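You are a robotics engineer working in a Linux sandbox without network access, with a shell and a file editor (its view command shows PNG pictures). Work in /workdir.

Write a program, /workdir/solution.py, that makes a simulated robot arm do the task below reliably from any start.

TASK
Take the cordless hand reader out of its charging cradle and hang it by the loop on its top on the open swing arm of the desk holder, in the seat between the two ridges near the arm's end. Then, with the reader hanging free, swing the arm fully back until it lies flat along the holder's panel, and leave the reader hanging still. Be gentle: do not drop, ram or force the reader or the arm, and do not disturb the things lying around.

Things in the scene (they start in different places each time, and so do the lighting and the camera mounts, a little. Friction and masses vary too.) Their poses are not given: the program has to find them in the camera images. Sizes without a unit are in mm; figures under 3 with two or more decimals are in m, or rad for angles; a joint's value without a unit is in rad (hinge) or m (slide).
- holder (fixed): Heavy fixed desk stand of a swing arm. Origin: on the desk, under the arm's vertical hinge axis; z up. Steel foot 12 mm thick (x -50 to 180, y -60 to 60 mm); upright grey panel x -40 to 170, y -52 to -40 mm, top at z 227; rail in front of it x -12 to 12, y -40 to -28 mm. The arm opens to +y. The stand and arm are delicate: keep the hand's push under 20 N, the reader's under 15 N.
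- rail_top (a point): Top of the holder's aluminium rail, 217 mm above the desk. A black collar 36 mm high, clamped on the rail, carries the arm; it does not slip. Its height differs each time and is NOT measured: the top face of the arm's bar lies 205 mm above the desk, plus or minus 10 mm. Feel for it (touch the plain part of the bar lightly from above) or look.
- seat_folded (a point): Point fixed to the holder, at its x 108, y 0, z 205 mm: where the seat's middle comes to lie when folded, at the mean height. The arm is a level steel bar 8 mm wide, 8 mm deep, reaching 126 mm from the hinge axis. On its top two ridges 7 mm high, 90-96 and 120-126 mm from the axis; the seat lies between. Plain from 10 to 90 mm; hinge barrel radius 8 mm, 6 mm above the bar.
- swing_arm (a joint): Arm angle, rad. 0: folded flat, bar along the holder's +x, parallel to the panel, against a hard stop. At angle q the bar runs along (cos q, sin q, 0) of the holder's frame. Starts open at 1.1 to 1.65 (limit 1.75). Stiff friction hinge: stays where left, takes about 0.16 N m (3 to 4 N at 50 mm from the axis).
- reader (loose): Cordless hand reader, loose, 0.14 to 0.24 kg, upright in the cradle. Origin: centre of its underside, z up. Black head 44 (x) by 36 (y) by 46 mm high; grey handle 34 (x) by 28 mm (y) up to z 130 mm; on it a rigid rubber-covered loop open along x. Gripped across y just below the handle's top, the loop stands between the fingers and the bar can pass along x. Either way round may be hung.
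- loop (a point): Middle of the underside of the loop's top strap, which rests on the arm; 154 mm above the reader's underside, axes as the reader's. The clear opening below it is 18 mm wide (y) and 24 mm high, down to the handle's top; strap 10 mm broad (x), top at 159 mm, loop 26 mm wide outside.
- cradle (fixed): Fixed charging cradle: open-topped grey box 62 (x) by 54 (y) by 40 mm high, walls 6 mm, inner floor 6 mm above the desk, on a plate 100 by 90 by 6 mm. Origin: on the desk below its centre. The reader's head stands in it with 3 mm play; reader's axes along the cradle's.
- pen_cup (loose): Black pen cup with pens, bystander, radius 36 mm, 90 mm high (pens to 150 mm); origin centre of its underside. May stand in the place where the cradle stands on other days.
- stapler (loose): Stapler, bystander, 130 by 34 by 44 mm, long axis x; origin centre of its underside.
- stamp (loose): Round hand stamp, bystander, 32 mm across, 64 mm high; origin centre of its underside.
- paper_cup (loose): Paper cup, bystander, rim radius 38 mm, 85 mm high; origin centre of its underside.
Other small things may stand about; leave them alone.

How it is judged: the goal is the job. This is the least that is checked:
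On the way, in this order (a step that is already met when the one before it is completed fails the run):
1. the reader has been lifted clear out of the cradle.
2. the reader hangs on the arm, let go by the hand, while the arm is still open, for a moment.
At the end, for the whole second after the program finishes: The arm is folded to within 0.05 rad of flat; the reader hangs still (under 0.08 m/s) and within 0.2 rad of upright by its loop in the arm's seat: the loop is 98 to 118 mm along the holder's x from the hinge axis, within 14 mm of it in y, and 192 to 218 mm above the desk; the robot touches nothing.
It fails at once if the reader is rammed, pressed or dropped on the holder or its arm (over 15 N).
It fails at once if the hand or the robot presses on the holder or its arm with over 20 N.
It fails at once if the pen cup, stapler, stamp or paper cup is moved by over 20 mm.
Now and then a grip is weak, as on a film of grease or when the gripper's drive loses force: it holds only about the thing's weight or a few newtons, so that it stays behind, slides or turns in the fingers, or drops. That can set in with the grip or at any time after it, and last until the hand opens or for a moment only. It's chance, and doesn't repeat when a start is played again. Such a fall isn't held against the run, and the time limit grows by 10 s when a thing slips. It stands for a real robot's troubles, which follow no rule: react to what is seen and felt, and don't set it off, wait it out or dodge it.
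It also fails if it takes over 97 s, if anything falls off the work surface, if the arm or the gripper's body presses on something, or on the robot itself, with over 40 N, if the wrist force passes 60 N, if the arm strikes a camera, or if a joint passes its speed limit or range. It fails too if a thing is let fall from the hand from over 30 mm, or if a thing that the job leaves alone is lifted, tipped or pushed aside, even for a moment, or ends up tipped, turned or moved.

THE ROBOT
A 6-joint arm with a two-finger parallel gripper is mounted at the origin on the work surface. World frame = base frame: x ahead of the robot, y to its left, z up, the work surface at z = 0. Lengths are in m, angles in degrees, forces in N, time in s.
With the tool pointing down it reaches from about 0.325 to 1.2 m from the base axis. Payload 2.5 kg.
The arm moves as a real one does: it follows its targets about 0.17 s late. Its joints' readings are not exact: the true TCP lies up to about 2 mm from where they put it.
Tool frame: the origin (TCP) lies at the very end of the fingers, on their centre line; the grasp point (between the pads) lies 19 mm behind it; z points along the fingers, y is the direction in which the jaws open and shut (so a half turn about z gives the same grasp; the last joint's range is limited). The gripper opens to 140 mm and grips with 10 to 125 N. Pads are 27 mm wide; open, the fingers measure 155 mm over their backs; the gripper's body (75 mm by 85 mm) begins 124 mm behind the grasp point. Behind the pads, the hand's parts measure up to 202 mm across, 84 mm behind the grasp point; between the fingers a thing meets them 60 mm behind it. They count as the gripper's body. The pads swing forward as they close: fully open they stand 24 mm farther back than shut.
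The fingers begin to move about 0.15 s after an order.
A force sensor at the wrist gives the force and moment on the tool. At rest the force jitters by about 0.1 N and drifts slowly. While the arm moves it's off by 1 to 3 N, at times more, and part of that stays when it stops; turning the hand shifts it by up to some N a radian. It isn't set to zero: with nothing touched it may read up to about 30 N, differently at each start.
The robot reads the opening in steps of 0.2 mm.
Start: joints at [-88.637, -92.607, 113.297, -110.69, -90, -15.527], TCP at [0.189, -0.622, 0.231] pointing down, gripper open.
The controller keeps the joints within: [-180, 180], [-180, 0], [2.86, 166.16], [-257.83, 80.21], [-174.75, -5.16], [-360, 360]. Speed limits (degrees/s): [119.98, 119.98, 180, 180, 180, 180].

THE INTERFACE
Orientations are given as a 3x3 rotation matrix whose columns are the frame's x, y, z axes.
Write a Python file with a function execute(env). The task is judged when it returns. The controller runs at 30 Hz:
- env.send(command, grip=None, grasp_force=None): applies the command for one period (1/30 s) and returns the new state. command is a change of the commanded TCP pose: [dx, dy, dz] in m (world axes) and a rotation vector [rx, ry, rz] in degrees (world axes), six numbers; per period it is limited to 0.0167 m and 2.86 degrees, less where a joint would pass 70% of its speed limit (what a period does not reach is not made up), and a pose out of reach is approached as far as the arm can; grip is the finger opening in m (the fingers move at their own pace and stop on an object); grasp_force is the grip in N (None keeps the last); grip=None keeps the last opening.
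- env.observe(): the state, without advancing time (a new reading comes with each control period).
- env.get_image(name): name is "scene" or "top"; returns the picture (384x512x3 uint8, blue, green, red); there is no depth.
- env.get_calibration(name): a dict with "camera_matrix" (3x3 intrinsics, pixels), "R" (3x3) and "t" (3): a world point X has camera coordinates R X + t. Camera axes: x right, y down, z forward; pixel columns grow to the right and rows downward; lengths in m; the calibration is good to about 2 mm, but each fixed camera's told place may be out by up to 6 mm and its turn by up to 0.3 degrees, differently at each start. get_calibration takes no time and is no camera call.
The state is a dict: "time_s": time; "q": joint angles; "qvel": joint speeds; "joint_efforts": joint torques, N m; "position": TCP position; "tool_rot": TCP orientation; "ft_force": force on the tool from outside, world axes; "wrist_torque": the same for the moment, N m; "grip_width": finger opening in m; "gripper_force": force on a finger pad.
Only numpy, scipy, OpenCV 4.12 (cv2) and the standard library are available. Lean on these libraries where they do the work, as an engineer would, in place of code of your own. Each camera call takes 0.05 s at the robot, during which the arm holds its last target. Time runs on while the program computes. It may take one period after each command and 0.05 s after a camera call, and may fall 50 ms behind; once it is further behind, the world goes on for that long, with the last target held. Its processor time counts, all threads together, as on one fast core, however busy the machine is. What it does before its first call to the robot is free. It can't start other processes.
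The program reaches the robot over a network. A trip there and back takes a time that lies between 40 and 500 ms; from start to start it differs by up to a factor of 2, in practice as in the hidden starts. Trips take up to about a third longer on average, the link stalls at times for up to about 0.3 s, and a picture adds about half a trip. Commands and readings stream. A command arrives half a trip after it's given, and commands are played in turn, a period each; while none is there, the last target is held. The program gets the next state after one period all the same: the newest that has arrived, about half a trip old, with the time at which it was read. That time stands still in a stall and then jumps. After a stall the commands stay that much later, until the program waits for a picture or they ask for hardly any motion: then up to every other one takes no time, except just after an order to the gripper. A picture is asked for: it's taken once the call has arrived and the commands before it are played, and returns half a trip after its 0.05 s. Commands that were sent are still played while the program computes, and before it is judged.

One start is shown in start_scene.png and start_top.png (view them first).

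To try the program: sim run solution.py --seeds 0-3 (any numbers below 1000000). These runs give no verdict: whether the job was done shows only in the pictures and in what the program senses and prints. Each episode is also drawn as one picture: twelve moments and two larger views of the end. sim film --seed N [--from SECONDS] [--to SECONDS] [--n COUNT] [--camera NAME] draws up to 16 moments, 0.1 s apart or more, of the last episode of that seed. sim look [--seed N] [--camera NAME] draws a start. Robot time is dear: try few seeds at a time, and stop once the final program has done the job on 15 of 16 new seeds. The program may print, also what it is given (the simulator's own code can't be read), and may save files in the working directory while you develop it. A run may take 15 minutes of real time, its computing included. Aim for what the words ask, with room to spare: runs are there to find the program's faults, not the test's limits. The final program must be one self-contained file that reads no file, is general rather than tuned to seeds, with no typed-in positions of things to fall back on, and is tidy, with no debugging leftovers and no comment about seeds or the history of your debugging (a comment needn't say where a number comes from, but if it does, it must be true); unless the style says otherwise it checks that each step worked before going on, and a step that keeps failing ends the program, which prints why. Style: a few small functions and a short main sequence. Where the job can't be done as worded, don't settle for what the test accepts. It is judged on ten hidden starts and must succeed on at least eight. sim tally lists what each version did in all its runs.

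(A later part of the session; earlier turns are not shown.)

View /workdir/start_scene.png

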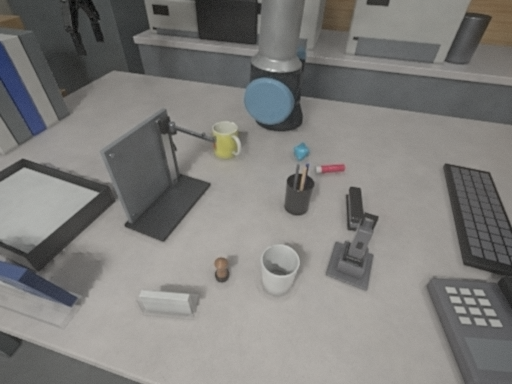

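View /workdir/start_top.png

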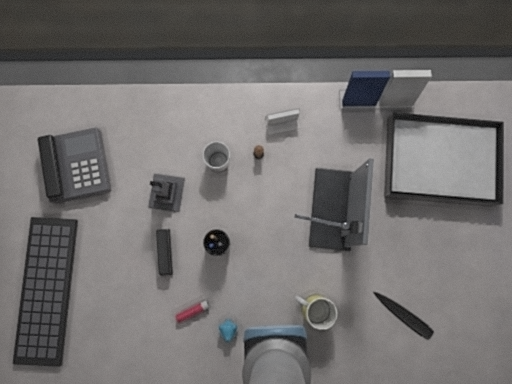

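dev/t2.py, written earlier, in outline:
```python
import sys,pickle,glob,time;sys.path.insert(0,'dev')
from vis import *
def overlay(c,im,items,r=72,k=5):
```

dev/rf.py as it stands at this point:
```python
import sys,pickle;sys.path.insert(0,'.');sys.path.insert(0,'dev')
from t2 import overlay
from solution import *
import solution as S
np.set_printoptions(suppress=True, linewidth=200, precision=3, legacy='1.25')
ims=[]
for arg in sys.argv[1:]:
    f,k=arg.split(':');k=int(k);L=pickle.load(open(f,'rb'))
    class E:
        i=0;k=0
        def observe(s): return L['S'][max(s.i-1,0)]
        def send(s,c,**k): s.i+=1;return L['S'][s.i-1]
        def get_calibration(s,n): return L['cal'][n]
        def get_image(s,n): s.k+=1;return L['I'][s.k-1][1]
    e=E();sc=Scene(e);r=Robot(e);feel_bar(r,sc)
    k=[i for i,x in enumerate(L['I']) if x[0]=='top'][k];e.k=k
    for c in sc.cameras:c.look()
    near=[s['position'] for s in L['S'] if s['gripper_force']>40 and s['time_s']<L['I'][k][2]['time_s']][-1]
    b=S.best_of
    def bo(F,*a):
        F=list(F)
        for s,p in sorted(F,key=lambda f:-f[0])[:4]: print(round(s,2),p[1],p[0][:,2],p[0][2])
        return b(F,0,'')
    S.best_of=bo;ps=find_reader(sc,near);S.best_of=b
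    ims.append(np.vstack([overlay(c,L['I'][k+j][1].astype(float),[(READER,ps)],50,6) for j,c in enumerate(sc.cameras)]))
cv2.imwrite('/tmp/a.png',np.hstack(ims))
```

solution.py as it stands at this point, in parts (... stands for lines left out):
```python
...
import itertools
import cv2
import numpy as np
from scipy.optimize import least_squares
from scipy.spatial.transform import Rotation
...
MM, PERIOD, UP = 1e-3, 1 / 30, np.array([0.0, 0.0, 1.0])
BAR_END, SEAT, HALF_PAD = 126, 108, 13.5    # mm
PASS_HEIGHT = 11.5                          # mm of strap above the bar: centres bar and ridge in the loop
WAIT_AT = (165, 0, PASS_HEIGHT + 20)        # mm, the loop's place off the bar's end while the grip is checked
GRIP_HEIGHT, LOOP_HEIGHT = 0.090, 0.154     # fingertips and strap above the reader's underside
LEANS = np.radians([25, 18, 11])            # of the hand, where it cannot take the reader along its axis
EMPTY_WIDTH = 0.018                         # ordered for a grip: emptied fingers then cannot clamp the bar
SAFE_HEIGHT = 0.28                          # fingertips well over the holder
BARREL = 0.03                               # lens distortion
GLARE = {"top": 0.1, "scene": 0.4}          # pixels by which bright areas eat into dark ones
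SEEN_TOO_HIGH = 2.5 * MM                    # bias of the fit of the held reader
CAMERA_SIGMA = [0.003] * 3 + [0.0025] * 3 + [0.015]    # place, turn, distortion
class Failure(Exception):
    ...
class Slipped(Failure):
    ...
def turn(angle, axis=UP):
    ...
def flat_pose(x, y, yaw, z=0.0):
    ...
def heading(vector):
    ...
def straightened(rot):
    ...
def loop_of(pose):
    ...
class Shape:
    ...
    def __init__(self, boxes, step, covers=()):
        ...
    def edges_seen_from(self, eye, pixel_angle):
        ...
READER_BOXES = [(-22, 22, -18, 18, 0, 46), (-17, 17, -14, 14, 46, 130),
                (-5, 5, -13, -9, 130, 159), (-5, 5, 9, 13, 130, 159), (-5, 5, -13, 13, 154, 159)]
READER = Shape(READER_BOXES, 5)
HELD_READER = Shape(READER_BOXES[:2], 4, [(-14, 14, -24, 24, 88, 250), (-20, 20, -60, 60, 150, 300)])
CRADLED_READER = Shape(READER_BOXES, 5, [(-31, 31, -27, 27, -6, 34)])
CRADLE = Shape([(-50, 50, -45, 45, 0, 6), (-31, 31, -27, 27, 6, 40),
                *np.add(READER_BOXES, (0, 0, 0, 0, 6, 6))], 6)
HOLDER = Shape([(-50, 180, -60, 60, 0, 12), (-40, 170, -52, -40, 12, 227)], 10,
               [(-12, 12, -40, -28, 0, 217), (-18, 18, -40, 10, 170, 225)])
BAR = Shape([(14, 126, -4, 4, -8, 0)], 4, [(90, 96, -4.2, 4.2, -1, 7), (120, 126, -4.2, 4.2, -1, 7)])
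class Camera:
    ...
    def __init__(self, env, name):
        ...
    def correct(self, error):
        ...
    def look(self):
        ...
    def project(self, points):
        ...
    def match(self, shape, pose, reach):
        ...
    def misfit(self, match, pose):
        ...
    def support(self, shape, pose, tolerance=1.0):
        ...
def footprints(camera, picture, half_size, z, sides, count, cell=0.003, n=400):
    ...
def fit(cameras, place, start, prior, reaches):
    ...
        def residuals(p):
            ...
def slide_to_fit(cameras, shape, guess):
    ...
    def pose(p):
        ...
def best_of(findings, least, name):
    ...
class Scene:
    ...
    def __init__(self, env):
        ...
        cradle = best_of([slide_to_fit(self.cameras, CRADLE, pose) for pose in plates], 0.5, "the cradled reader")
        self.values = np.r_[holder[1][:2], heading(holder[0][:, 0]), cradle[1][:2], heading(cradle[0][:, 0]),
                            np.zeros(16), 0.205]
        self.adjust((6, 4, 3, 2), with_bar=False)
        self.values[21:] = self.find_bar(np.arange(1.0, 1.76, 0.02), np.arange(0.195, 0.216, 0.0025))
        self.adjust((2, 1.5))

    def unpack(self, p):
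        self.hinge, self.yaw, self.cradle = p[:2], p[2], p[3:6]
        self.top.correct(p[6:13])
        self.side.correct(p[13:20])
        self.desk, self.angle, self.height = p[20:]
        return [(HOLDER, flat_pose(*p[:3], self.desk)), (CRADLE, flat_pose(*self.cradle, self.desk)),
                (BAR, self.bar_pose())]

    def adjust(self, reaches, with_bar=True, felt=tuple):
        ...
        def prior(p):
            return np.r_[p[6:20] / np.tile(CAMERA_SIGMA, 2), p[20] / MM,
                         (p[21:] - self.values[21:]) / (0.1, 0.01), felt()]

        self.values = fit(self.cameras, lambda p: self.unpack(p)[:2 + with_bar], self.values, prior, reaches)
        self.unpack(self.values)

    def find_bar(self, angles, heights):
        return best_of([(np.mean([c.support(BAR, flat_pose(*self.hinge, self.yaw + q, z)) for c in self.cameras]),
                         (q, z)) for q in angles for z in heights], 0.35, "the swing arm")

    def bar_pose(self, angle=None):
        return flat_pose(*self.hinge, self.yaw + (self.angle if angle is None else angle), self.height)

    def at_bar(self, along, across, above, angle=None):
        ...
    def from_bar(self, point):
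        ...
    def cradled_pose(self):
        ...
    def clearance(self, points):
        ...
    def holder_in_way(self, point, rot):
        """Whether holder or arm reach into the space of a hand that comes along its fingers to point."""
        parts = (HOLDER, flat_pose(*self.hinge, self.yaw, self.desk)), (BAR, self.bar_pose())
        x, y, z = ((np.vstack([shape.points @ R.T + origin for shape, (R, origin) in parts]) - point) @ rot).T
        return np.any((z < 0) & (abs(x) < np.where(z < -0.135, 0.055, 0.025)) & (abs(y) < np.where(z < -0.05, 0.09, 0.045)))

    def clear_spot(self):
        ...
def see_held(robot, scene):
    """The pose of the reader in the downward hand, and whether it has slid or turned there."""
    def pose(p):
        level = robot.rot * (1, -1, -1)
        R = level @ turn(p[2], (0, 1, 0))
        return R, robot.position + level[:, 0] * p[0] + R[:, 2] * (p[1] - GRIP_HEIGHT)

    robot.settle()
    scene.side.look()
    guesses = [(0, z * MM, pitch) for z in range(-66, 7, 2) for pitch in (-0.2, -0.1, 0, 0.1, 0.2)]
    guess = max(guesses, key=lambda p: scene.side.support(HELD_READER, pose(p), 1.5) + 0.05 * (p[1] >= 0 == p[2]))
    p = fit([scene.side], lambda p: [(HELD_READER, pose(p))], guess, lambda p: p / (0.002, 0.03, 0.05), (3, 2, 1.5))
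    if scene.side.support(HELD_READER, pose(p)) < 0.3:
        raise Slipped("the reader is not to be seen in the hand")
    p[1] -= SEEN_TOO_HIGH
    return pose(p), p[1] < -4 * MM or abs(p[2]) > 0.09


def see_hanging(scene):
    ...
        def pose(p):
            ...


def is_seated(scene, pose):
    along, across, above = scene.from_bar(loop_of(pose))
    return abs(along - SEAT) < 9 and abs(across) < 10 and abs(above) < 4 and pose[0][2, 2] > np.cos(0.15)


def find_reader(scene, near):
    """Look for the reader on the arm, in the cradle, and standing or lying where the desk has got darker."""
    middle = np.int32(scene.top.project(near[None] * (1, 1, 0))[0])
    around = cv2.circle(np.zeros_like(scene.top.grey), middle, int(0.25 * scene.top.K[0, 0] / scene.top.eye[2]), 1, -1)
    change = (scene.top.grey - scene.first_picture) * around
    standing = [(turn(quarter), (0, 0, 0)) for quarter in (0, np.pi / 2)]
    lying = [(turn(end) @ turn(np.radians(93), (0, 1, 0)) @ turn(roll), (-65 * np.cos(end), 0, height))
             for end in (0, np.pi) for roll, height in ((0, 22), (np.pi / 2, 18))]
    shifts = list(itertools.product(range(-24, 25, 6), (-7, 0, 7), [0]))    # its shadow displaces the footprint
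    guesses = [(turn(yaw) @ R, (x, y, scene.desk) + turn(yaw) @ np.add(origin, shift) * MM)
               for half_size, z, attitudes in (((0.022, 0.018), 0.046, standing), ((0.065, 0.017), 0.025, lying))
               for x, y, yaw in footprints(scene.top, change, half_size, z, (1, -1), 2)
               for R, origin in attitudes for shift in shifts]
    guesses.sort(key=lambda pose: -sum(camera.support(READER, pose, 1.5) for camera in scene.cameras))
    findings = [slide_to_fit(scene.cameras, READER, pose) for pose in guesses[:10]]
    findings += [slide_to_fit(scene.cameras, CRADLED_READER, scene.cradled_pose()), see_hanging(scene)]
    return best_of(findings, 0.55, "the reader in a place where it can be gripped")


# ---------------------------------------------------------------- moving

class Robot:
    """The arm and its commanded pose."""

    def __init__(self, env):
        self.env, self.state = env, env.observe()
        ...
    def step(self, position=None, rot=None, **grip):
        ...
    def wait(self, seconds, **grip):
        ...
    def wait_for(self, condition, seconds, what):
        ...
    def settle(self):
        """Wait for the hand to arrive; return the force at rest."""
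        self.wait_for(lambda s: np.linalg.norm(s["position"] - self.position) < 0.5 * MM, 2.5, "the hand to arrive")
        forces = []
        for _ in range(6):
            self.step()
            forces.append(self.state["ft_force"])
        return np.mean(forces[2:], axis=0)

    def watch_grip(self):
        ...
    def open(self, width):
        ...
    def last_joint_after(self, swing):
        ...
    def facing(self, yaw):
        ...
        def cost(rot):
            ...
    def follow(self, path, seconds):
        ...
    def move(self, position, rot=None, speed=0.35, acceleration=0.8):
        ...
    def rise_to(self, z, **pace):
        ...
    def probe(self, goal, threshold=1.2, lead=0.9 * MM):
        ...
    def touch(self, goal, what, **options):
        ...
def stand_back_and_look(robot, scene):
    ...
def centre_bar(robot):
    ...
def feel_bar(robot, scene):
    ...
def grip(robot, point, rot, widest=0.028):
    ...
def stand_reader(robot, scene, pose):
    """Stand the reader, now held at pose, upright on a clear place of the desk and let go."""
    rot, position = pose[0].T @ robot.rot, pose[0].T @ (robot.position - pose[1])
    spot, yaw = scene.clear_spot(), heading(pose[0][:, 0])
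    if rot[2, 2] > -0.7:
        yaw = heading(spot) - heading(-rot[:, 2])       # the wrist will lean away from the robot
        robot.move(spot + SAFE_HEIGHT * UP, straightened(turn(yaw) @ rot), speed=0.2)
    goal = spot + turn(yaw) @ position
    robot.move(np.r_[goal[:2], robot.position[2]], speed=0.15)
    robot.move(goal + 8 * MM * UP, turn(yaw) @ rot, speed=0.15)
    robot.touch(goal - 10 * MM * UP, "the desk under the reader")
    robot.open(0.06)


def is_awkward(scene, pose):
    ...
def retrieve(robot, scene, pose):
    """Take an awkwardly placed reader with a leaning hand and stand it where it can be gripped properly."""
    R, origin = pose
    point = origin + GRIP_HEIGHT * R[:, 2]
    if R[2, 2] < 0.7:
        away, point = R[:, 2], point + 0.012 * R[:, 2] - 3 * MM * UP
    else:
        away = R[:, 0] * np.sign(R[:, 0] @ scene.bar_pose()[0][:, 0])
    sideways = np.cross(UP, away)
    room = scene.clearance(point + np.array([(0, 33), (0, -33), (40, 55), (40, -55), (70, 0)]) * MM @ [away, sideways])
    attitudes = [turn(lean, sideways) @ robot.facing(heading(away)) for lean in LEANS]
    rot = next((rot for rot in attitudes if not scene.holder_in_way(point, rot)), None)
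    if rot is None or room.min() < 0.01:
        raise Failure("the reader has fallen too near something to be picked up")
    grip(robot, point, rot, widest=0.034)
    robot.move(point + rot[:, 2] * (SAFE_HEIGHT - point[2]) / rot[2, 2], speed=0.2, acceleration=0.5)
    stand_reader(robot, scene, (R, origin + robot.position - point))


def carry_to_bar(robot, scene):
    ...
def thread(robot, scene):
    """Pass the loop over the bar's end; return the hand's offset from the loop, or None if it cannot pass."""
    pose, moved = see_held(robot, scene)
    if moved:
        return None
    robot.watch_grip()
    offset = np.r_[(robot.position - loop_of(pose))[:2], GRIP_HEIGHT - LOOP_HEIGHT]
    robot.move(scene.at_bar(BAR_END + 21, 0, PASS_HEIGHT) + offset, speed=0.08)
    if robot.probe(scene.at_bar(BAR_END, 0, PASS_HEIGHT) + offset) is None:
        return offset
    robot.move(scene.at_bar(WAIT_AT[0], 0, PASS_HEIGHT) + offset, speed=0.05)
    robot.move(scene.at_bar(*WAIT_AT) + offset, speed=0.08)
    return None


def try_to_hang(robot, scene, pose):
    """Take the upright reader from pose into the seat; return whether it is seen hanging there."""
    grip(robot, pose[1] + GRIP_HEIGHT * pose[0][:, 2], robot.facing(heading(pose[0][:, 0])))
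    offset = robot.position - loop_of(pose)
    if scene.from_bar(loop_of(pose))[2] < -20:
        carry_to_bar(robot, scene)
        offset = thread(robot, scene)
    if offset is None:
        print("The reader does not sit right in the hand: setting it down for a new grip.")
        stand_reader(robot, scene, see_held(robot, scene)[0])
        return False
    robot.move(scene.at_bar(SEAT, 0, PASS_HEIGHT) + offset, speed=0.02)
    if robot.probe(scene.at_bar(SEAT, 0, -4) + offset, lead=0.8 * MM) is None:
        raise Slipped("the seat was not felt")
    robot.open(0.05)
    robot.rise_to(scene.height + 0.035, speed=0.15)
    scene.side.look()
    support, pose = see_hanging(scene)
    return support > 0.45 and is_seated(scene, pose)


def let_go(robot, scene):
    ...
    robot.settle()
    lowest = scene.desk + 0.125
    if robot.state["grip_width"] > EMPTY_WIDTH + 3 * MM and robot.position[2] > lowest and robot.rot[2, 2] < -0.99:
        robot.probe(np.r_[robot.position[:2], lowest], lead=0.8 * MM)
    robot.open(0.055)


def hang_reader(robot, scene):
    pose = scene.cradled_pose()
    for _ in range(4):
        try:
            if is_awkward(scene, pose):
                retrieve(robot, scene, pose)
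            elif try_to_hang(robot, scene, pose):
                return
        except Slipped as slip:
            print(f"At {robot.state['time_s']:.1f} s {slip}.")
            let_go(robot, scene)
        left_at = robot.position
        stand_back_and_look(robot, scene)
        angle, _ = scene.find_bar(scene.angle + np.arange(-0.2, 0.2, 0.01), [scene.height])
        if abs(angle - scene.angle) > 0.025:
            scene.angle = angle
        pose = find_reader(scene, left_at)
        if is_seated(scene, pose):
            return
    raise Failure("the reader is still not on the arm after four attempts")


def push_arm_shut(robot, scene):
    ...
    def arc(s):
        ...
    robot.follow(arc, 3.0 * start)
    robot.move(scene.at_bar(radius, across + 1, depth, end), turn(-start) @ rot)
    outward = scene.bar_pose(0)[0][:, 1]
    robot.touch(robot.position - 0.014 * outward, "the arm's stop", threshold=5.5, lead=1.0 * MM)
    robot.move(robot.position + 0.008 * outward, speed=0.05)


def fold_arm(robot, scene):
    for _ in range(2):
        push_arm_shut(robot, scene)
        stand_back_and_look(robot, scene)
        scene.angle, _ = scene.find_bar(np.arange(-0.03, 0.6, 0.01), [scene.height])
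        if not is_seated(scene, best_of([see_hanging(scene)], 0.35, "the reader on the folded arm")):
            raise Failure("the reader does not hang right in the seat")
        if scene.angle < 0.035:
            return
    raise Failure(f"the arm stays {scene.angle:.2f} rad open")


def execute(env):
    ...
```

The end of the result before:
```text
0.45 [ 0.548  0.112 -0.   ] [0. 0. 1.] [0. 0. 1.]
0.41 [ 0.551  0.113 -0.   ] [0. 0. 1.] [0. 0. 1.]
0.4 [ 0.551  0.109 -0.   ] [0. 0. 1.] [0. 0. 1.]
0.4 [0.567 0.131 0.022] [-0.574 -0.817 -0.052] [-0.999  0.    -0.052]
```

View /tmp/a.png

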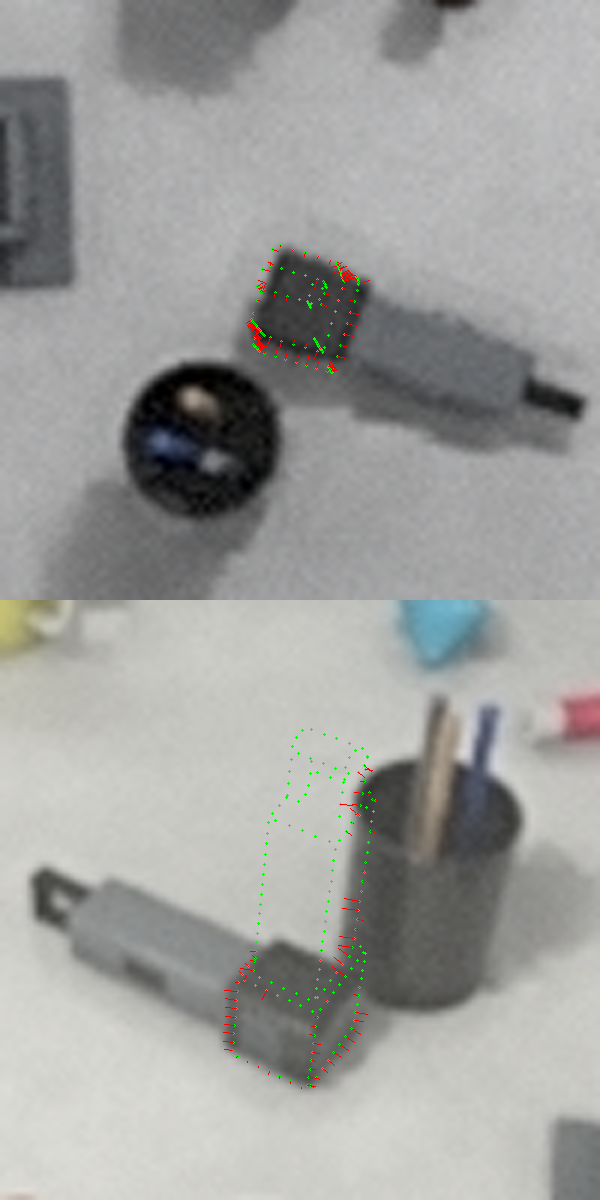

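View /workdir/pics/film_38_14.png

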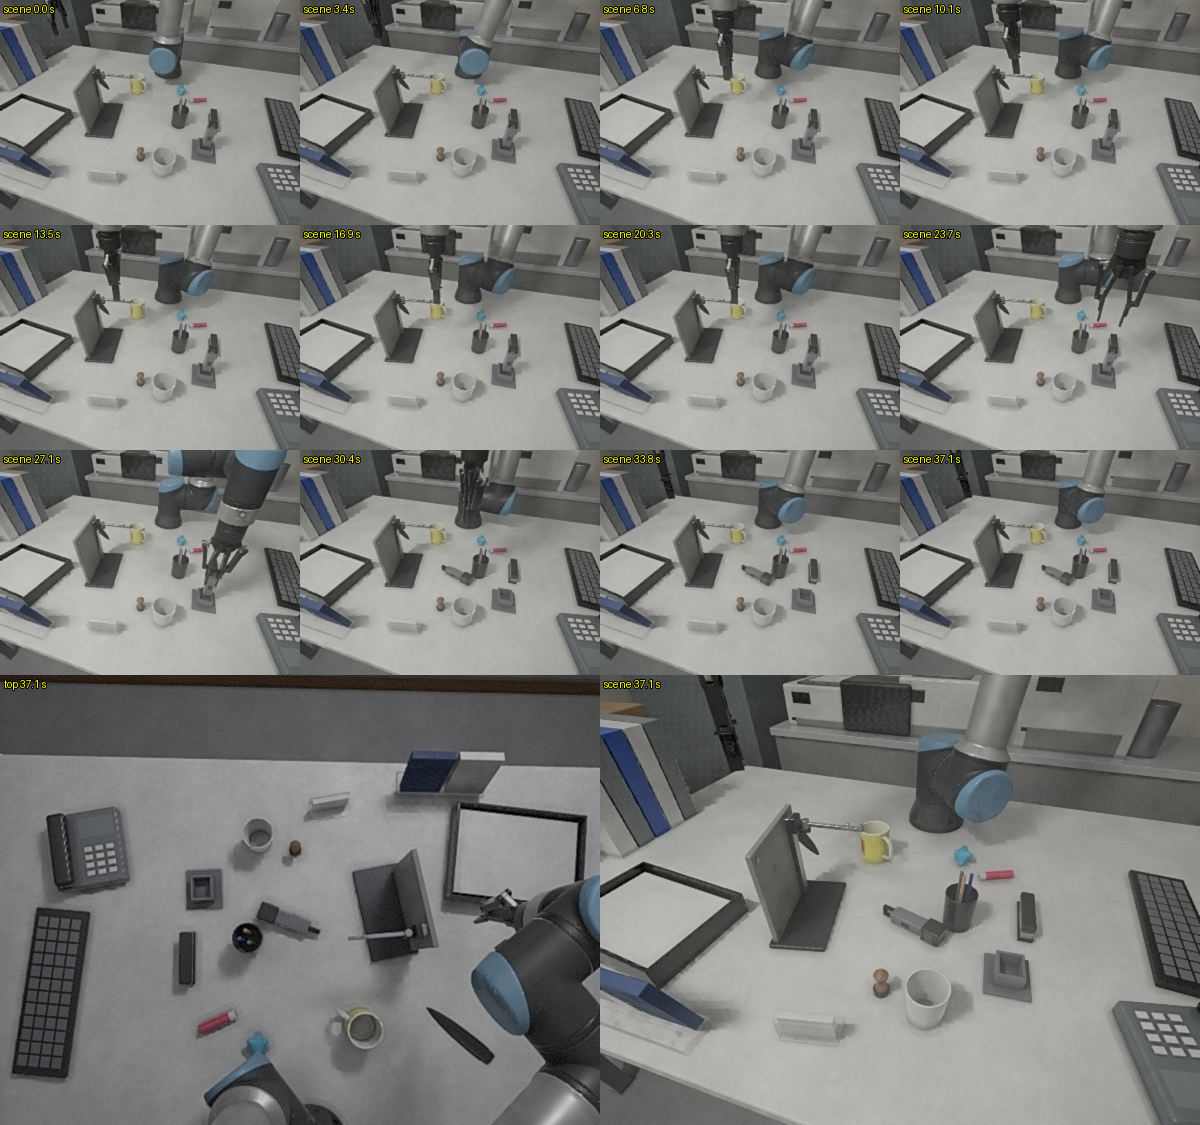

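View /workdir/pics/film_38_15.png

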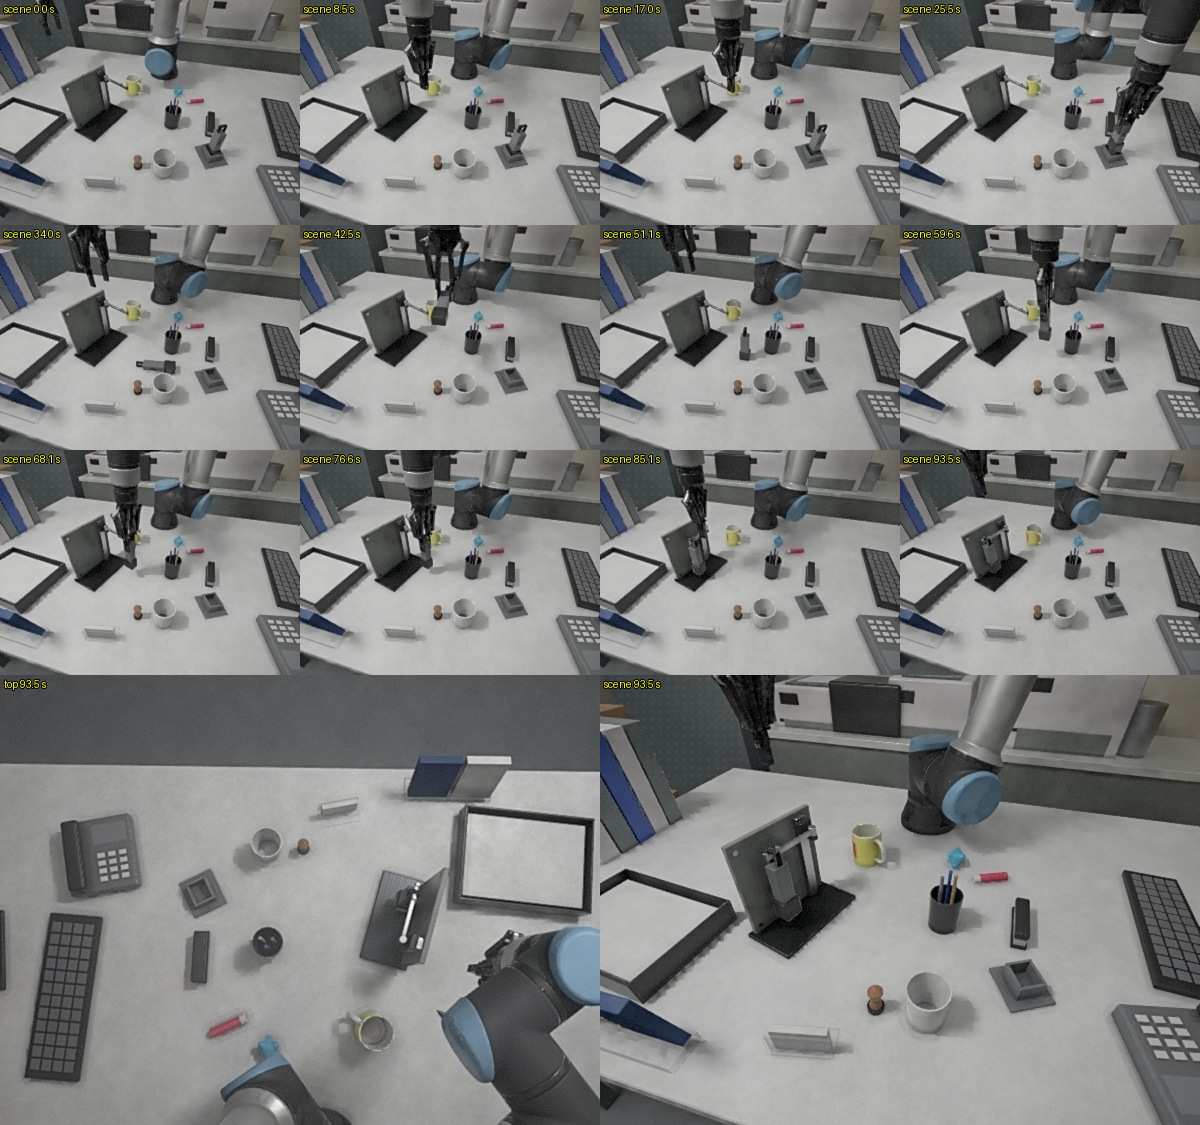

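```bash
cd /workdir; python3 - <<'E'
s=open('solution.py').read()
a=s.index("def find_reader");b=s.index("# ---------------------------------------------------------------- moving")
s=s[:a]+'''def desk_guesses(scene, near):
    """Poses of a standing or lying reader where the desk has got darker, by its head or its whole length."""
    top, quarter = scene.top, np.pi / 2
    middle = np.int32(top.project(near[None] * (1, 1, 0))[0])
    around = cv2.circle(np.zeros_like(top.grey), middle, int(0.25 * top.K[0, 0] / top.eye[2]), 1, -1)
    change = (top.grey - scene.first_picture) * around
    heads = footprints(top, change, (0.022, 0.019), 0.042, (1, -1), 2)
    bodies = footprints(top, change, (0.065, 0.017), 0.025, (1, -1), 2)
    standing = [(np.eye(3), 0)]
    lying = [(turn(np.radians(93), (0, 1, 0)) @ turn(roll), height) for roll, height in ((0, 22), (quarter, 18))]
    for places, quarters, attitudes, lengthways in ((heads, (0, 1), standing, (-7, 0, 7)),
                                                    (heads, (0, 1, 2, 3), lying, (-30, -23, -16)),
                                                    (bodies, (0, 2), lying, range(-89, -40, 6))):
        for (x, y, yaw), k, (R, height), along, across in itertools.product(
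                places, quarters, attitudes, lengthways, (-7, 0, 7)):
            spin = turn(yaw + k * quarter)
            yield spin @ R, (x, y, scene.desk) + spin @ (along, across, height) * MM


def find_reader(scene, near):
    """Look for the reader on the desk around the point near, in the cradle and on the arm."""
    guesses = sorted(desk_guesses(scene, near), key=lambda pose: -sum(c.support(READER, pose, 1.5) for c in scene.cameras))
    findings = [slide_to_fit(scene.cameras, READER, pose) for pose in guesses[:10]]
    findings += [slide_to_fit(scene.cameras, CRADLED_READER, scene.cradled_pose()), see_hanging(scene)]
    return best_of(findings, 0.55, "the reader in a place where it can be gripped")


'''+s[b:]
open('solution.py','w').write(s)
E
sed -i 's/\[:4\]: print/[:1]: print/; s/except_dummy//' dev/rf.py
sed -i 's/feel_bar(r,sc)$/S.Robot.open=S.Robot.open;feel_bar(r,sc)/' dev/rf.py
time OMP_NUM_THREADS=1 python3 dev/rf.py data/log_223950467.pkl:1 data/log_223553867.pkl:1 data/log_223577255.pkl:1 data/log_223335580.pkl:1 data/log_223470592.pkl:{1,2} data/log_223400330.pkl:1 data/log_223700637.pkl:{1,2} data/log_223664036.pkl:1 data/log_223855860.pkl:{1,2,3} data/log_223991120.pkl:{1,2}; python3 -c "
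import cv2,numpy as np
a=cv2.imread('/tmp/a.png');a=cv2.resize(a,None,fx=.45,fy=.45,interpolation=cv2.INTER_AREA);w=270*8;b=np.zeros((540,w,3),'uint8');b[:,:a.shape[1]-w]=a[:,w:];cv2.imwrite('/tmp/a.png',np.vstack([a[:,:w],b]))"
```

View /tmp/a.png

```text
0.77 [0.556 0.133 0.018] [-0.315 -0.948 -0.052] [-0.     0.999 -0.052]
0.71 [0.561 0.116 0.022] [ 0.72  -0.692 -0.052] [-0.999  0.    -0.052]
0.67 [0.6   0.135 0.022] [-0.004 -0.999 -0.052] [-0.999  0.    -0.052]
0.74 [ 0.559 -0.077  0.018] [ 0.413 -0.909 -0.052] [-0.     0.999 -0.052]
0.74 [ 0.552 -0.037 -0.001] [0. 0. 1.] [0. 0. 1.]
0.61 [ 0.584  0.011 -0.001] [0. 0. 1.] [0. 0. 1.]
0.73 [0.571 0.293 0.005] [0. 0. 1.] [0. 0. 1.]
0.67 [0.569 0.146 0.018] [-0.504 -0.862 -0.052] [-0.     0.999 -0.052]
0.72 [ 0.417  0.015 -0.   ] [0. 0. 1.] [0. 0. 1.]
0.76 [0.563 0.149 0.021] [-0.196 -0.979 -0.052] [-0.999  0.    -0.052]
0.74 [0.581 0.296 0.005] [0. 0. 1.] [0. 0. 1.]
0.77 [0.501 0.338 0.017] [ 0.192  0.98  -0.052] [-0.     0.999 -0.052]
0.78 [ 0.585 -0.017 -0.001] [0. 0. 1.] [0. 0. 1.]
0.78 [0.601 0.165 0.017] [ 0.109 -0.993 -0.052] [-0.     0.999 -0.052]
0.72 [ 0.565  0.028 -0.001] [0. 0. 1.] [0. 0. 1.]

real	0m34.501s
user	0m34.194s
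sys	0m0.284s
```

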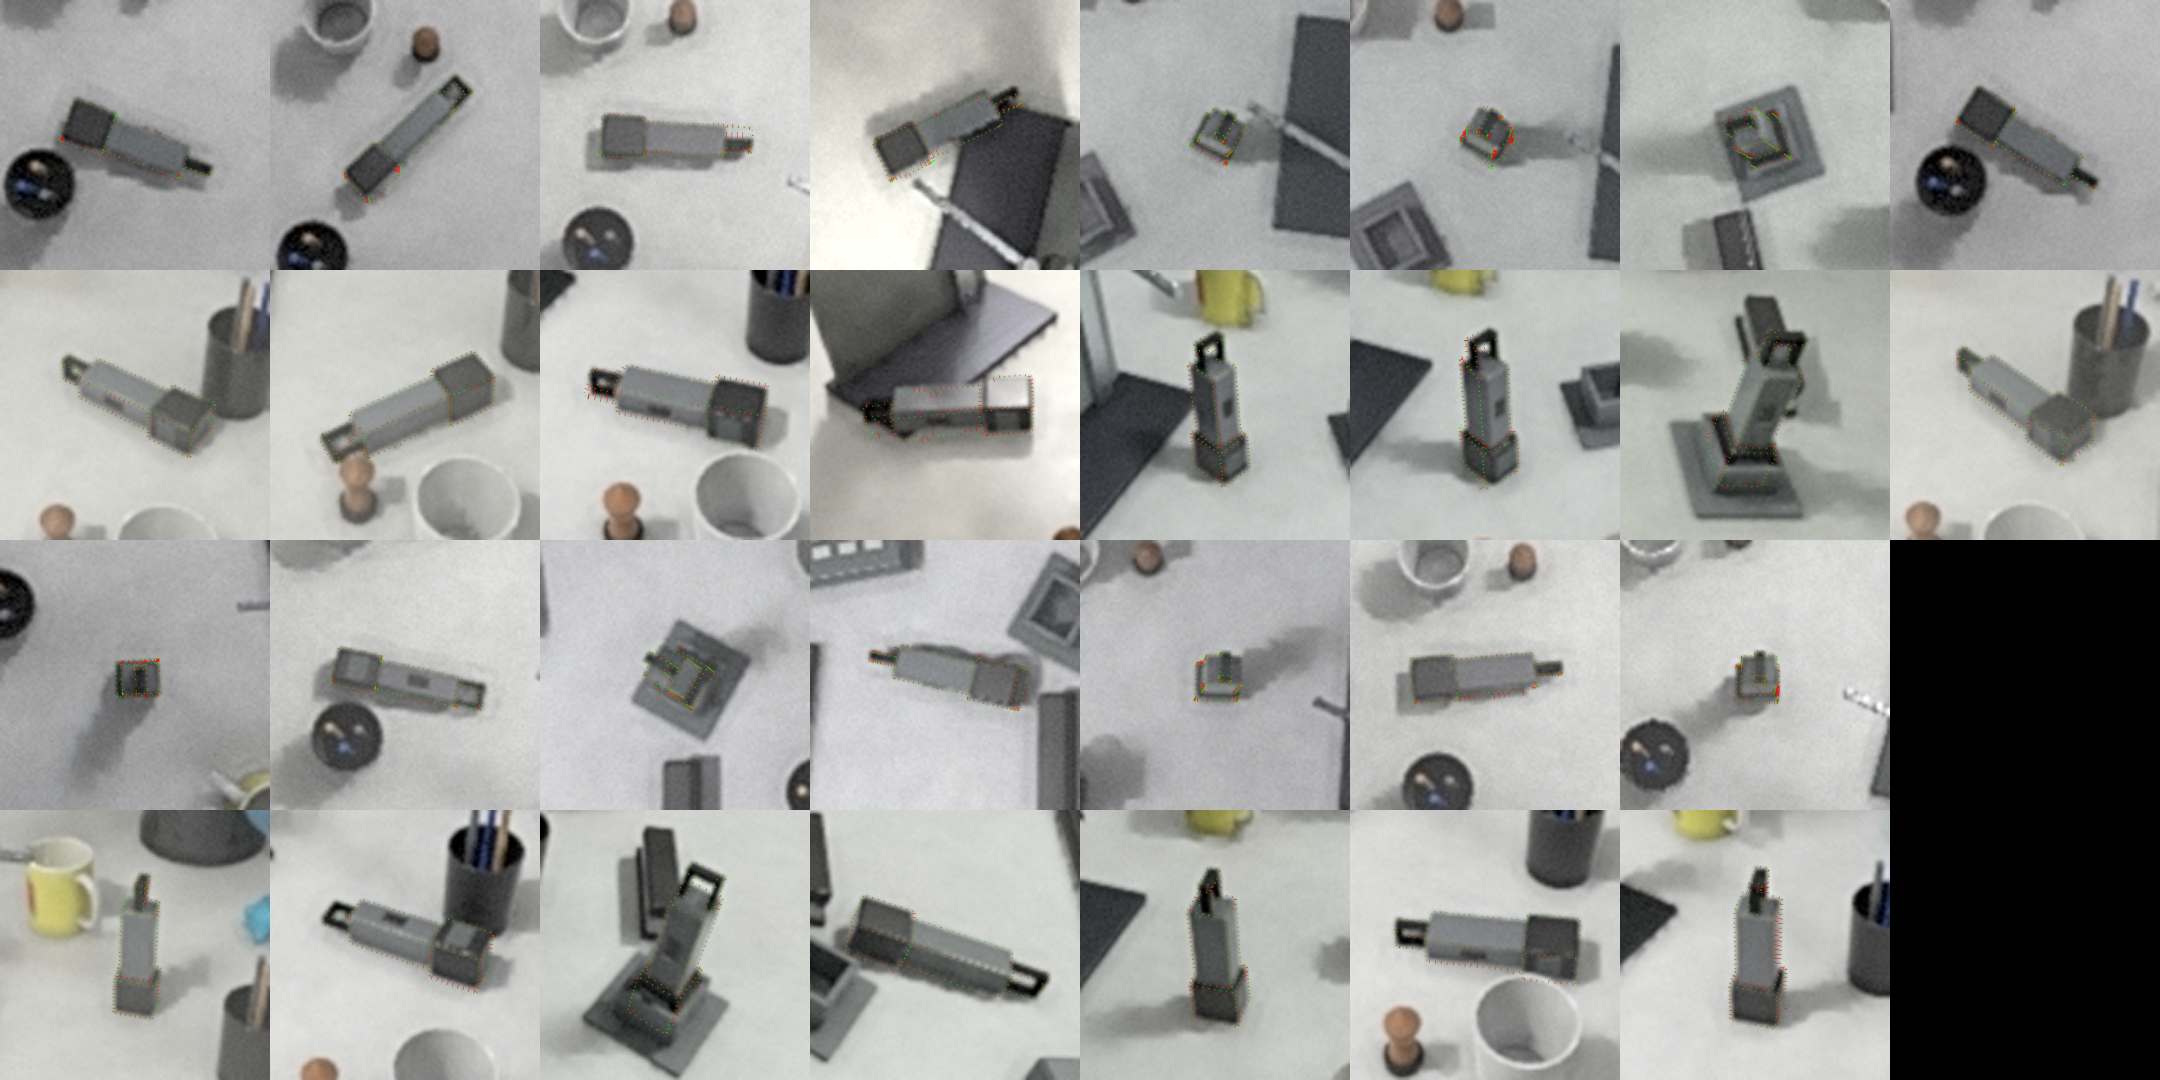

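```bash
cd /workdir; cat > dev/t7.py <<'E'
import sys,pickle,glob;sys.path.insert(0,'.')
from solution import *
import solution as S
np.set_printoptions(suppress=True, linewidth=200, precision=2, legacy='1.25')
for f in sorted(glob.glob('data/log_*'))[3:]:
    L=pickle.load(open(f,'rb'))
    gf=max(s['gripper_force'] for s in L['S'] if s['time_s']<10.5 and s['grip_width']>.005)
    out=''
    if L['S'][-1]['time_s']>55 and L['S'][-1]['grip_width']<.01:
        class E:
            i=0;k=0
            def get_calibration(s,n): return L['cal'][n]
            def get_image(s,n): s.k+=1;return L['I'][s.k-1][1]
        e=E();sc=Scene(e)
        k=[i for i,x in enumerate(L['I']) if x[0]=='scene' and abs(x[2]['grip_width']-.05)<.002][-1];e.k=k;sc.side.look()
        sc.angle+=sc.from_bar(L['I'][k][2]['position'])[1]/108
        S.max=lambda F,**k:F
        out=[(round(s,2),sc.from_bar(loop_of(p))) for s,p in see_hanging(sc)];del S.max
    print(f,round(gf,1),out)
E
OMP_NUM_THREADS=1 python3 dev/t7.py
```

```text
data/log_222824632.pkl 0.3 
data/log_222825641.pkl 4.0 
data/log_222826328.pkl 0.7 
data/log_222829446.pkl 0.7 [(0.68, array([107.17,  -1.2 ,   0.  ])), (0.34, array([120.16,  -1.48,   7.  ]))]
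data/log_222874796.pkl 4.5 [(0.62, array([108.5 ,   1.16,   0.  ])), (0.25, array([122.54,  -2.21,   7.  ]))]
data/log_222875265.pkl 0.9 [(0.74, array([109.91,  -0.5 ,   0.  ])), (0.4, array([123.02,   0.3 ,   7.  ]))]
data/log_222878520.pkl 1.0 [(0.61, array([107.35,  -1.21,   0.  ])), (0.27, array([120.07,  -2.61,   7.  ]))]
data/log_222879146.pkl 1.0 [(0.76, array([107.97,  -2.44,   0.  ])), (0.31, array([124.01,  -0.7 ,   7.  ]))]
data/log_223335580.pkl 2.1 
data/log_223400330.pkl 5.0 [(0.67, array([109.68,   0.96,   0.  ])), (0.5, array([119.17,  -5.3 ,   7.  ]))]
data/log_223470592.pkl 3.5 [(0.71, array([108.18,   1.3 ,   0.  ])), (0.58, array([118.  ,  -3.25,   7.  ]))]
data/log_223553867.pkl 2.2 
data/log_223577255.pkl 2.3 
data/log_223664036.pkl 2.3 
data/log_223700637.pkl 2.2 [(0.65, array([107.04,  -0.05,   0.  ])), (0.27, array([123.99,   0.91,   7.  ]))]
data/log_223763389.pkl 4.2 [(0.73, array([109.  ,  -0.91,   0.  ])), (0.35, array([121.3 ,  -1.53,   7.  ]))]
data/log_223855860.pkl 3.3 [(0.69, array([107.52,   0.51,   0.  ])), (0.54, array([117.23,  -2.33,   7.  ]))]
data/log_223950467.pkl 2.2 
data/log_223991120.pkl 2.4 [(0.68, array([108.52,   0.61,   0.  ])), (0.3, array([120.4 ,  -1.43,   7.  ]))]
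data/log_224035727.pkl 1.5 [(0.61, array([111.37,  -0.47,   0.  ])), (0.33, array([122.69,   1.94,   7.  ]))]
```

```bash
cd /workdir; python3 - <<'E'
s=open('solution.py').read()
def rep(a,b):
    global s
    assert s.count(a)==1,a
    s=s.replace(a,b)
rep("< 0.5 * MM, 2.5,","< 1.2 * MM, 2.5,")
rep('''    if robot.probe(scene.at_bar(BAR_END, 0, PASS_HEIGHT) + offset) is None:
        return offset
''','''    if robot.probe(scene.at_bar(BAR_END, 0, PASS_HEIGHT) + offset) is None:
        robot.move(scene.at_bar(SEAT, 0, PASS_HEIGHT) + offset, speed=0.02)
        return offset
''')
rep('''"""Pass the loop over the bar's end; return the hand's offset from the loop, or None if it cannot pass."""''','''"""Pass the loop over the bar's end to above the seat; return the hand's offset from it, or None."""''')
rep('''    offset = robot.position - loop_of(pose)
    if scene.from_bar(loop_of(pose))[2] < -20:
        carry_to_bar(robot, scene)
''','''    if scene.from_bar(loop_of(pose))[2] > -20:      # already on the arm, but beside the seat
        offset = robot.position - loop_of(pose)
        robot.probe(scene.at_bar(SEAT, 0, PASS_HEIGHT) + offset)
    else:
        carry_to_bar(robot, scene)
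''')
rep('''    robot.move(scene.at_bar(SEAT, 0, PASS_HEIGHT) + offset, speed=0.02)
    if robot.probe(scene.at_bar(SEAT, 0, -4) + offset, lead=0.8 * MM) is None:''','''    if robot.probe(robot.position - (PASS_HEIGHT + 4) * MM * UP, lead=0.8 * MM) is None:''')
rep('''    guess = max(guesses, key=lambda p: scene.side.support(HELD_READER, pose(p), 1.5) + 0.05 * (p[1] >= 0 == p[2]))
''','''    guess = max(guesses, key=lambda p: scene.side.support(HELD_READER, pose(p), 1.5)
                + (0.05 if p[1] >= 0 and p[2] == 0 else 0))     # in doubt, it has stayed put
''')
rep('''        return np.any((z < 0) & (abs(x) < np.where(z < -0.135, 0.055, 0.025)) & (abs(y) < np.where(z < -0.05, 0.09, 0.045)))
''','''        half_x, half_y = np.where(z < -0.135, 0.055, 0.025), np.where(z < -0.05, 0.09, 0.045)
        return np.any((z < 0) & (abs(x) < half_x) & (abs(y) < half_y))
''')
rep('''    guesses = sorted(desk_guesses(scene, near), key=lambda pose: -sum(c.support(READER, pose, 1.5) for c in scene.cameras))
''','''    guesses = sorted(desk_guesses(scene, near),
                     key=lambda pose: -sum(camera.support(READER, pose, 1.5) for camera in scene.cameras))
''')
rep('''    room = scene.clearance(point + np.array([(0, 33), (0, -33), (40, 55), (40, -55), (70, 0)]) * MM @ [away, sideways])
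''','''    under_hand = np.array([(0, 33), (0, -33), (40, 55), (40, -55), (70, 0)]) * MM
    room = scene.clearance(point + under_hand @ [away, sideways])
''')
rep('''    def unpack(self, p):
''','''    def unpack(self, p):
        """Take on the fit's parameters p; return the shapes and their poses."""
''')
rep('''    def find_bar(self, angles, heights):
''','''    def find_bar(self, angles, heights):
        """The arm's angle and height, of those given, that the pictures bear out best."""
''')
rep('''def hang_reader(robot, scene):
''','''def hang_reader(robot, scene):
    """Get the reader into the seat; after any trouble, look for it and carry on from where it is."""
''')
rep('''def fold_arm(robot, scene):
''','''def fold_arm(robot, scene):
    """Fold the arm and see that it is flat, with the reader still in the seat."""
''')
open('solution.py','w').write(s)
E
awk 'length>120{print FILENAME": "FNR}' solution.py; wc -l solution.py; sim run solution.py --seeds 100-103
```

```text
702 solution.py
seed 100: ran (63.37 s, 1.36 s of it while the program computed)
  peaks (forces smoothed over 0.04 s; joint_speed as a share of its limit): {'wrist_N': 9.85, 'joint_speed': 0.43}
  printed:
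    Done: the reader is seen in the seat, the arm at 0.00 rad.
seed 101: ran (61.42 s, 1.27 s of it while the program computed)
  peaks (forces smoothed over 0.04 s; joint_speed as a share of its limit): {'wrist_N': 9.51, 'joint_speed': 0.43}
  printed:
    Done: the reader is seen in the seat, the arm at -0.01 rad.
seed 102: stopped at 97.01 s: out of time (97.01 s, 6.74 s of it while the program computed)
  peaks (forces smoothed over 0.04 s; joint_speed as a share of its limit): {'wrist_N': 15.22, 'joint_speed': 0.33}
  printed:
    The reader does not sit right in the hand: setting it down for a new grip.
    The reader does not sit right in the hand: setting it down for a new grip.
    The reader does not sit right in the hand: setting it down for a new grip.
    The reader does not sit right in the hand: setting it down for a new grip.
seed 103: ran (63.33 s, 1.24 s of it while the program computed)
  peaks (forces smoothed over 0.04 s; joint_speed as a share of its limit): {'wrist_N': 9.93, 'joint_speed': 0.37}
  printed:
    Done: the reader is seen in the seat, the arm at 0.00 rad.
seed 100 drawn, picture: /workdir/pics/film_43_100.png
seed 101 drawn, picture: /workdir/pics/film_43_101.png
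seed 102 drawn, picture: /workdir/pics/film_43_102.png
seed 103 drawn, picture: /workdir/pics/film_43_103.png
4 run
```

```bash
cd /workdir; (cat solution.py; echo "INJECT = None"; cat dev/dbg.py; echo "
def stand_reader(*a): raise Failure('dev stop')"; cat dev/log.py) > dev/x.py; sim run dev/x.py --seeds 102
cat > dev/rh.py <<'E'
import sys,pickle,glob;sys.path.insert(0,'.');sys.path.insert(0,'dev')
from t2 import overlay
from solution import *
import solution as S
np.set_printoptions(suppress=True, linewidth=200, precision=2, legacy='1.25')
ims=[]
for f in sys.argv[1:]:
    L=pickle.load(open(f,'rb'))
    ks=[i for i,x in enumerate(L['I']) if x[0]=='scene' and x[2]['gripper_force']>40]
    if not ks: continue
    class E:
        i=0;k=0
        def observe(s): return L['S'][max(s.i-1,0)]
        def send(s,c,**k): s.i+=1;return L['S'][s.i-1]
        def get_calibration(s,n): return L['cal'][n]
        def get_image(s,n): s.k+=1;return L['I'][s.k-1][1]
    e=E();sc=Scene(e);r=Robot(e)
    # touches straight from the log
    St=L['S'];g=np.array([s['gripper_force'] for s in St]);w=np.array([s['grip_width'] for s in St])
    i0=np.argmax(w<.0002);on=np.where((g[1:]>.5)&(g[:-1]<=.5))[0]+1;on=on[on>i0][:2];top,end=[St[i]['position'] for i in on]
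    i1=np.argmax(w<.0085);M=np.array([s['wrist_torque'] for s in St]);y=St[i1]['tool_rot'][:,1];push=np.cross(UP,M-M[i1-36])@y
    j=[i for i in range(i1-36,i1+1) if abs(push[i])>.15];side=St[i1]['position']+(y*np.sign(push[j[0]])*max((w[j[0]]+w[j[0]-1])/2-.008,0)/2 if j else 0)
    sc.adjust((3,2,1.5),felt=lambda:np.array([sc.from_bar(end)[0]-139.5,sc.from_bar(side)[1],sc.from_bar(top)[2]])/.2)
    for k in ks:
        st=L['I'][k][2];r.position,r.rot=st['position'],st['tool_rot'];r.settle=lambda:0;e.k=k
        ps,mv=see_held(r,sc);lv=r.rot*(1,-1,-1)
        print(f,mv,lv.T@(ps[1]-r.position)*1e3+(0,0,90),'loopx %.1f'%(lv.T@(loop_of(ps)-r.position)*1e3)[0],'pitch %.3f'%(lv.T@ps[0][:,2])[0],round(sc.side.support(HELD_READER,(ps[0],ps[1]+.0025*UP)),2),'th',round(np.degrees(sc.yaw+sc.angle)))
        ims.append(overlay(sc.side,L['I'][k][1].astype(float),[(HELD_READER,(ps[0],ps[1]+.0025*UP))],36,10))
cv2.imwrite('/tmp/a.png',np.hstack(ims[-2:]))
E
OMP_NUM_THREADS=1 python3 dev/rh.py $(ls data/log_* | tail -n +2)
```

View /tmp/a.png

```text
seed 102: ran (33.61 s, 1.56 s of it while the program computed)
  peaks (forces smoothed over 0.04 s; joint_speed as a share of its limit): {'wrist_N': 7.45, 'joint_speed': 0.32}
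  printed:
        1.4- 20.3 feel_bar 
       20.3- 25.4 grip (0.026564, array([-0., -0., -1.]), 25.605699552387513)
       30.7- 31.6 see_held (True, array([ -0.49  ,  -2.2768, -94.0278]), array([0.0033, 0.0155, 0.9999]), 0.54)
       30.7- 31.6 thread (None, None)
    The reader does not sit right in the hand: setting it down for a new grip.
       31.6- 32.3 see_held (False, array([ -0.4495,  -2.0886, -93.8687]), array([0.0026, 0.0121, 0.9999]), 0.53)
    Stopped: dev stop.
    /workdir/data/log_224263132.pkl
seed 102 drawn, picture: /workdir/pics/film_44_102.png
1 run
data/log_222624898.pkl False [ 2.69 -0.    0.92] loopx 1.4 pitch -0.008 0.71 th 88
data/log_222624898.pkl False [2.65 0.   1.07] loopx 2.6 pitch -0.001 0.71 th 88
data/log_222643121.pkl False [ 2.24 -0.    0.1 ] loopx -0.5 pitch -0.018 0.63 th 68
data/log_222824632.pkl False [-0.98 -0.    2.23] loopx -3.0 pitch -0.013 0.64 th 58
data/log_222825641.pkl False [1.4  0.   1.01] loopx -2.9 pitch -0.028 0.53 th 68
data/log_222826328.pkl False [-0.78  0.   -0.39] loopx -1.8 pitch -0.006 0.66 th 69
data/log_222829446.pkl False [-0.15 -0.    0.4 ] loopx -1.3 pitch -0.007 0.65 th 90
data/log_222874796.pkl False [0.76 0.   0.35] loopx -0.8 pitch -0.010 0.52 th 63
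data/log_222875265.pkl False [-1.92 -0.   -0.09] loopx -1.1 pitch 0.005 0.78 th 100
data/log_222878520.pkl False [-0.54 -0.    1.89] loopx -2.8 pitch -0.015 0.61 th 67
data/log_222879146.pkl False [-1.58 -0.    0.59] loopx -1.5 pitch 0.001 0.74 th 95
data/log_223400330.pkl False [ 2.98  0.   -2.09] loopx -0.6 pitch -0.023 0.6 th 62
data/log_223470592.pkl False [-1.73 -0.    3.18] loopx -3.3 pitch -0.010 0.65 th 57
data/log_223470592.pkl False [-1.86 -0.    2.12] loopx -4.0 pitch -0.014 0.64 th 57
data/log_223700637.pkl False [ 0.49 -0.    0.21] loopx 2.1 pitch 0.011 0.72 th 96
data/log_223763389.pkl True [-2.57 -0.   -4.11] loopx -0.6 pitch 0.013 0.61 th 77
data/log_223763389.pkl True [-2.2  -0.   -4.46] loopx -0.2 pitch 0.013 0.55 th 77
data/log_223763389.pkl False [-2.57 -0.    0.71] loopx -0.4 pitch 0.014 0.56 th 77
data/log_223855860.pkl False [-0.9  -0.    1.47] loopx -3.3 pitch -0.015 0.67 th 65
data/log_223991120.pkl False [1.22 0.   0.34] loopx -0.9 pitch -0.014 0.64 th 66
data/log_224035727.pkl False [-0.9   0.    0.94] loopx -1.2 pitch -0.002 0.62 th 79
data/log_224263132.pkl False [ 2.38  0.   -3.95] loopx 0.1 pitch -0.015 0.58 th 78
data/log_224263132.pkl False [ 2.3  0.  -3.8] loopx 0.4 pitch -0.013 0.58 th 78
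```

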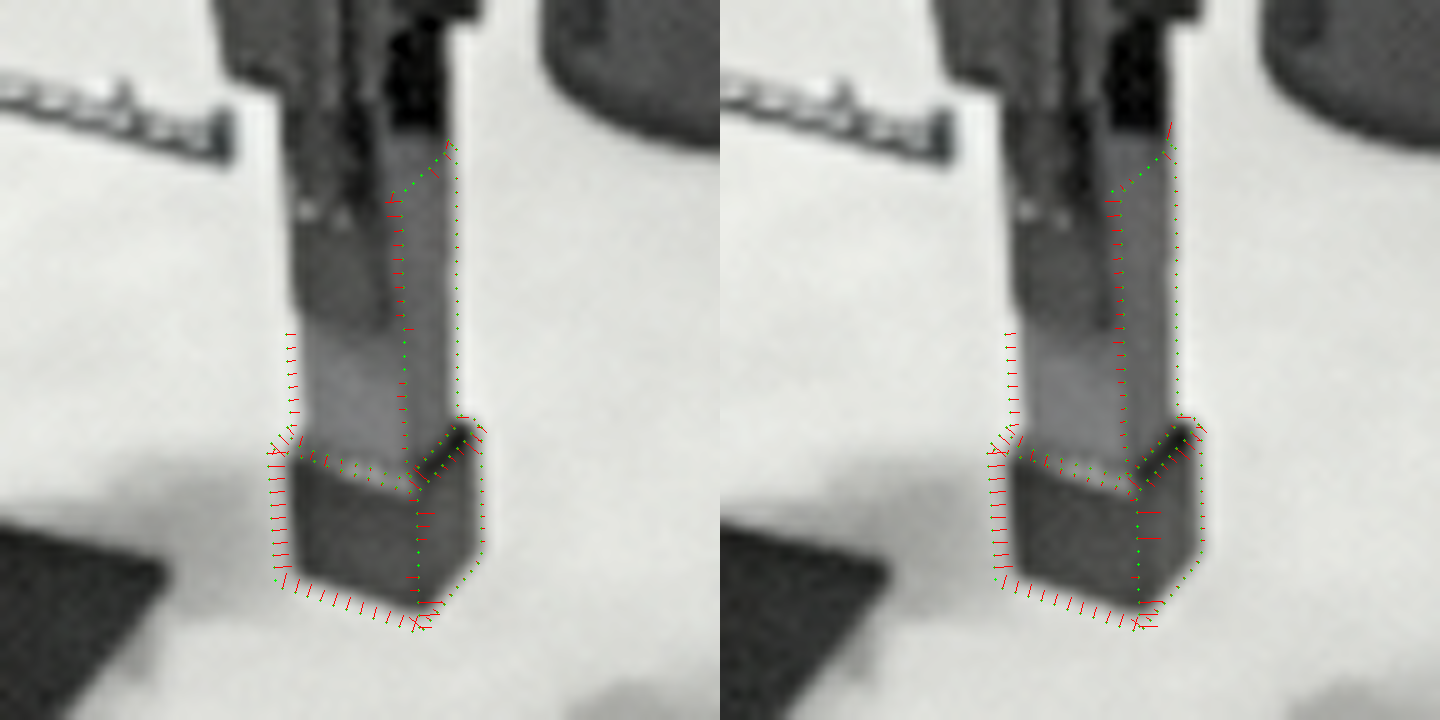

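```bash
cd /workdir; python3 - <<'E'
s=open('solution.py').read()
def rep(a,b):
    global s
    assert s.count(a)==1,a
    s=s.replace(a,b)
rep("p[1] < -4 * MM or abs(p[2]) > 0.09","p[1] < -9 * MM or abs(p[2]) > 0.09")
rep('''"""The pose of the reader in the downward hand, and whether it has slid or turned there."""''','''"""The pose of the reader in the downward hand, to about 4 mm, and whether it has clearly slid or turned."""''')
rep('''    offset = np.r_[(robot.position - loop_of(pose))[:2], GRIP_HEIGHT - LOOP_HEIGHT]
''','''    seen = robot.position - loop_of(pose)
    offset = np.r_[seen[:2] / 2, GRIP_HEIGHT - LOOP_HEIGHT]     # midway between as seen and as gripped
''')
rep('"the desk under the reader")','"the desk under the reader", lead=0.8 * MM)')
open('solution.py','w').write(s)
E
sim run solution.py --seeds 102; sim run solution.py --seeds 200-203
```

```text
seed 102: ran (63.81 s, 1.24 s of it while the program computed)
  peaks (forces smoothed over 0.04 s; joint_speed as a share of its limit): {'wrist_N': 9.53, 'joint_speed': 0.44}
  printed:
    Done: the reader is seen in the seat, the arm at -0.01 rad.
seed 102 drawn, picture: /workdir/pics/film_45_102.png
1 run
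seed 200: ran (61.28 s, 1.26 s of it while the program computed)
  peaks (forces smoothed over 0.04 s; joint_speed as a share of its limit): {'wrist_N': 9.37, 'joint_speed': 0.49}
  printed:
    Done: the reader is seen in the seat, the arm at -0.01 rad.
seed 201: ran (61.05 s, 1.25 s of it while the program computed)
  peaks (forces smoothed over 0.04 s; joint_speed as a share of its limit): {'wrist_N': 9.64, 'joint_speed': 0.54}
  printed:
    Done: the reader is seen in the seat, the arm at -0.01 rad.
seed 202: ran (58.83 s, 1.22 s of it while the program computed)
  peaks (forces smoothed over 0.04 s; joint_speed as a share of its limit): {'wrist_N': 9.38, 'joint_speed': 0.49}
  printed:
    Done: the reader is seen in the seat, the arm at 0.00 rad.
seed 203: ran (60.36 s, 1.27 s of it while the program computed)
  peaks (forces smoothed over 0.04 s; joint_speed as a share of its limit): {'wrist_N': 9.46, 'joint_speed': 0.45}
  printed:
    Done: the reader is seen in the seat, the arm at 0.00 rad.
seed 200 drawn, picture: /workdir/pics/film_49_200.png
seed 201 drawn, picture: /workdir/pics/film_49_201.png
seed 202 drawn, picture: /workdir/pics/film_49_202.png
seed 203 drawn, picture: /workdir/pics/film_49_203.png
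4 run
```

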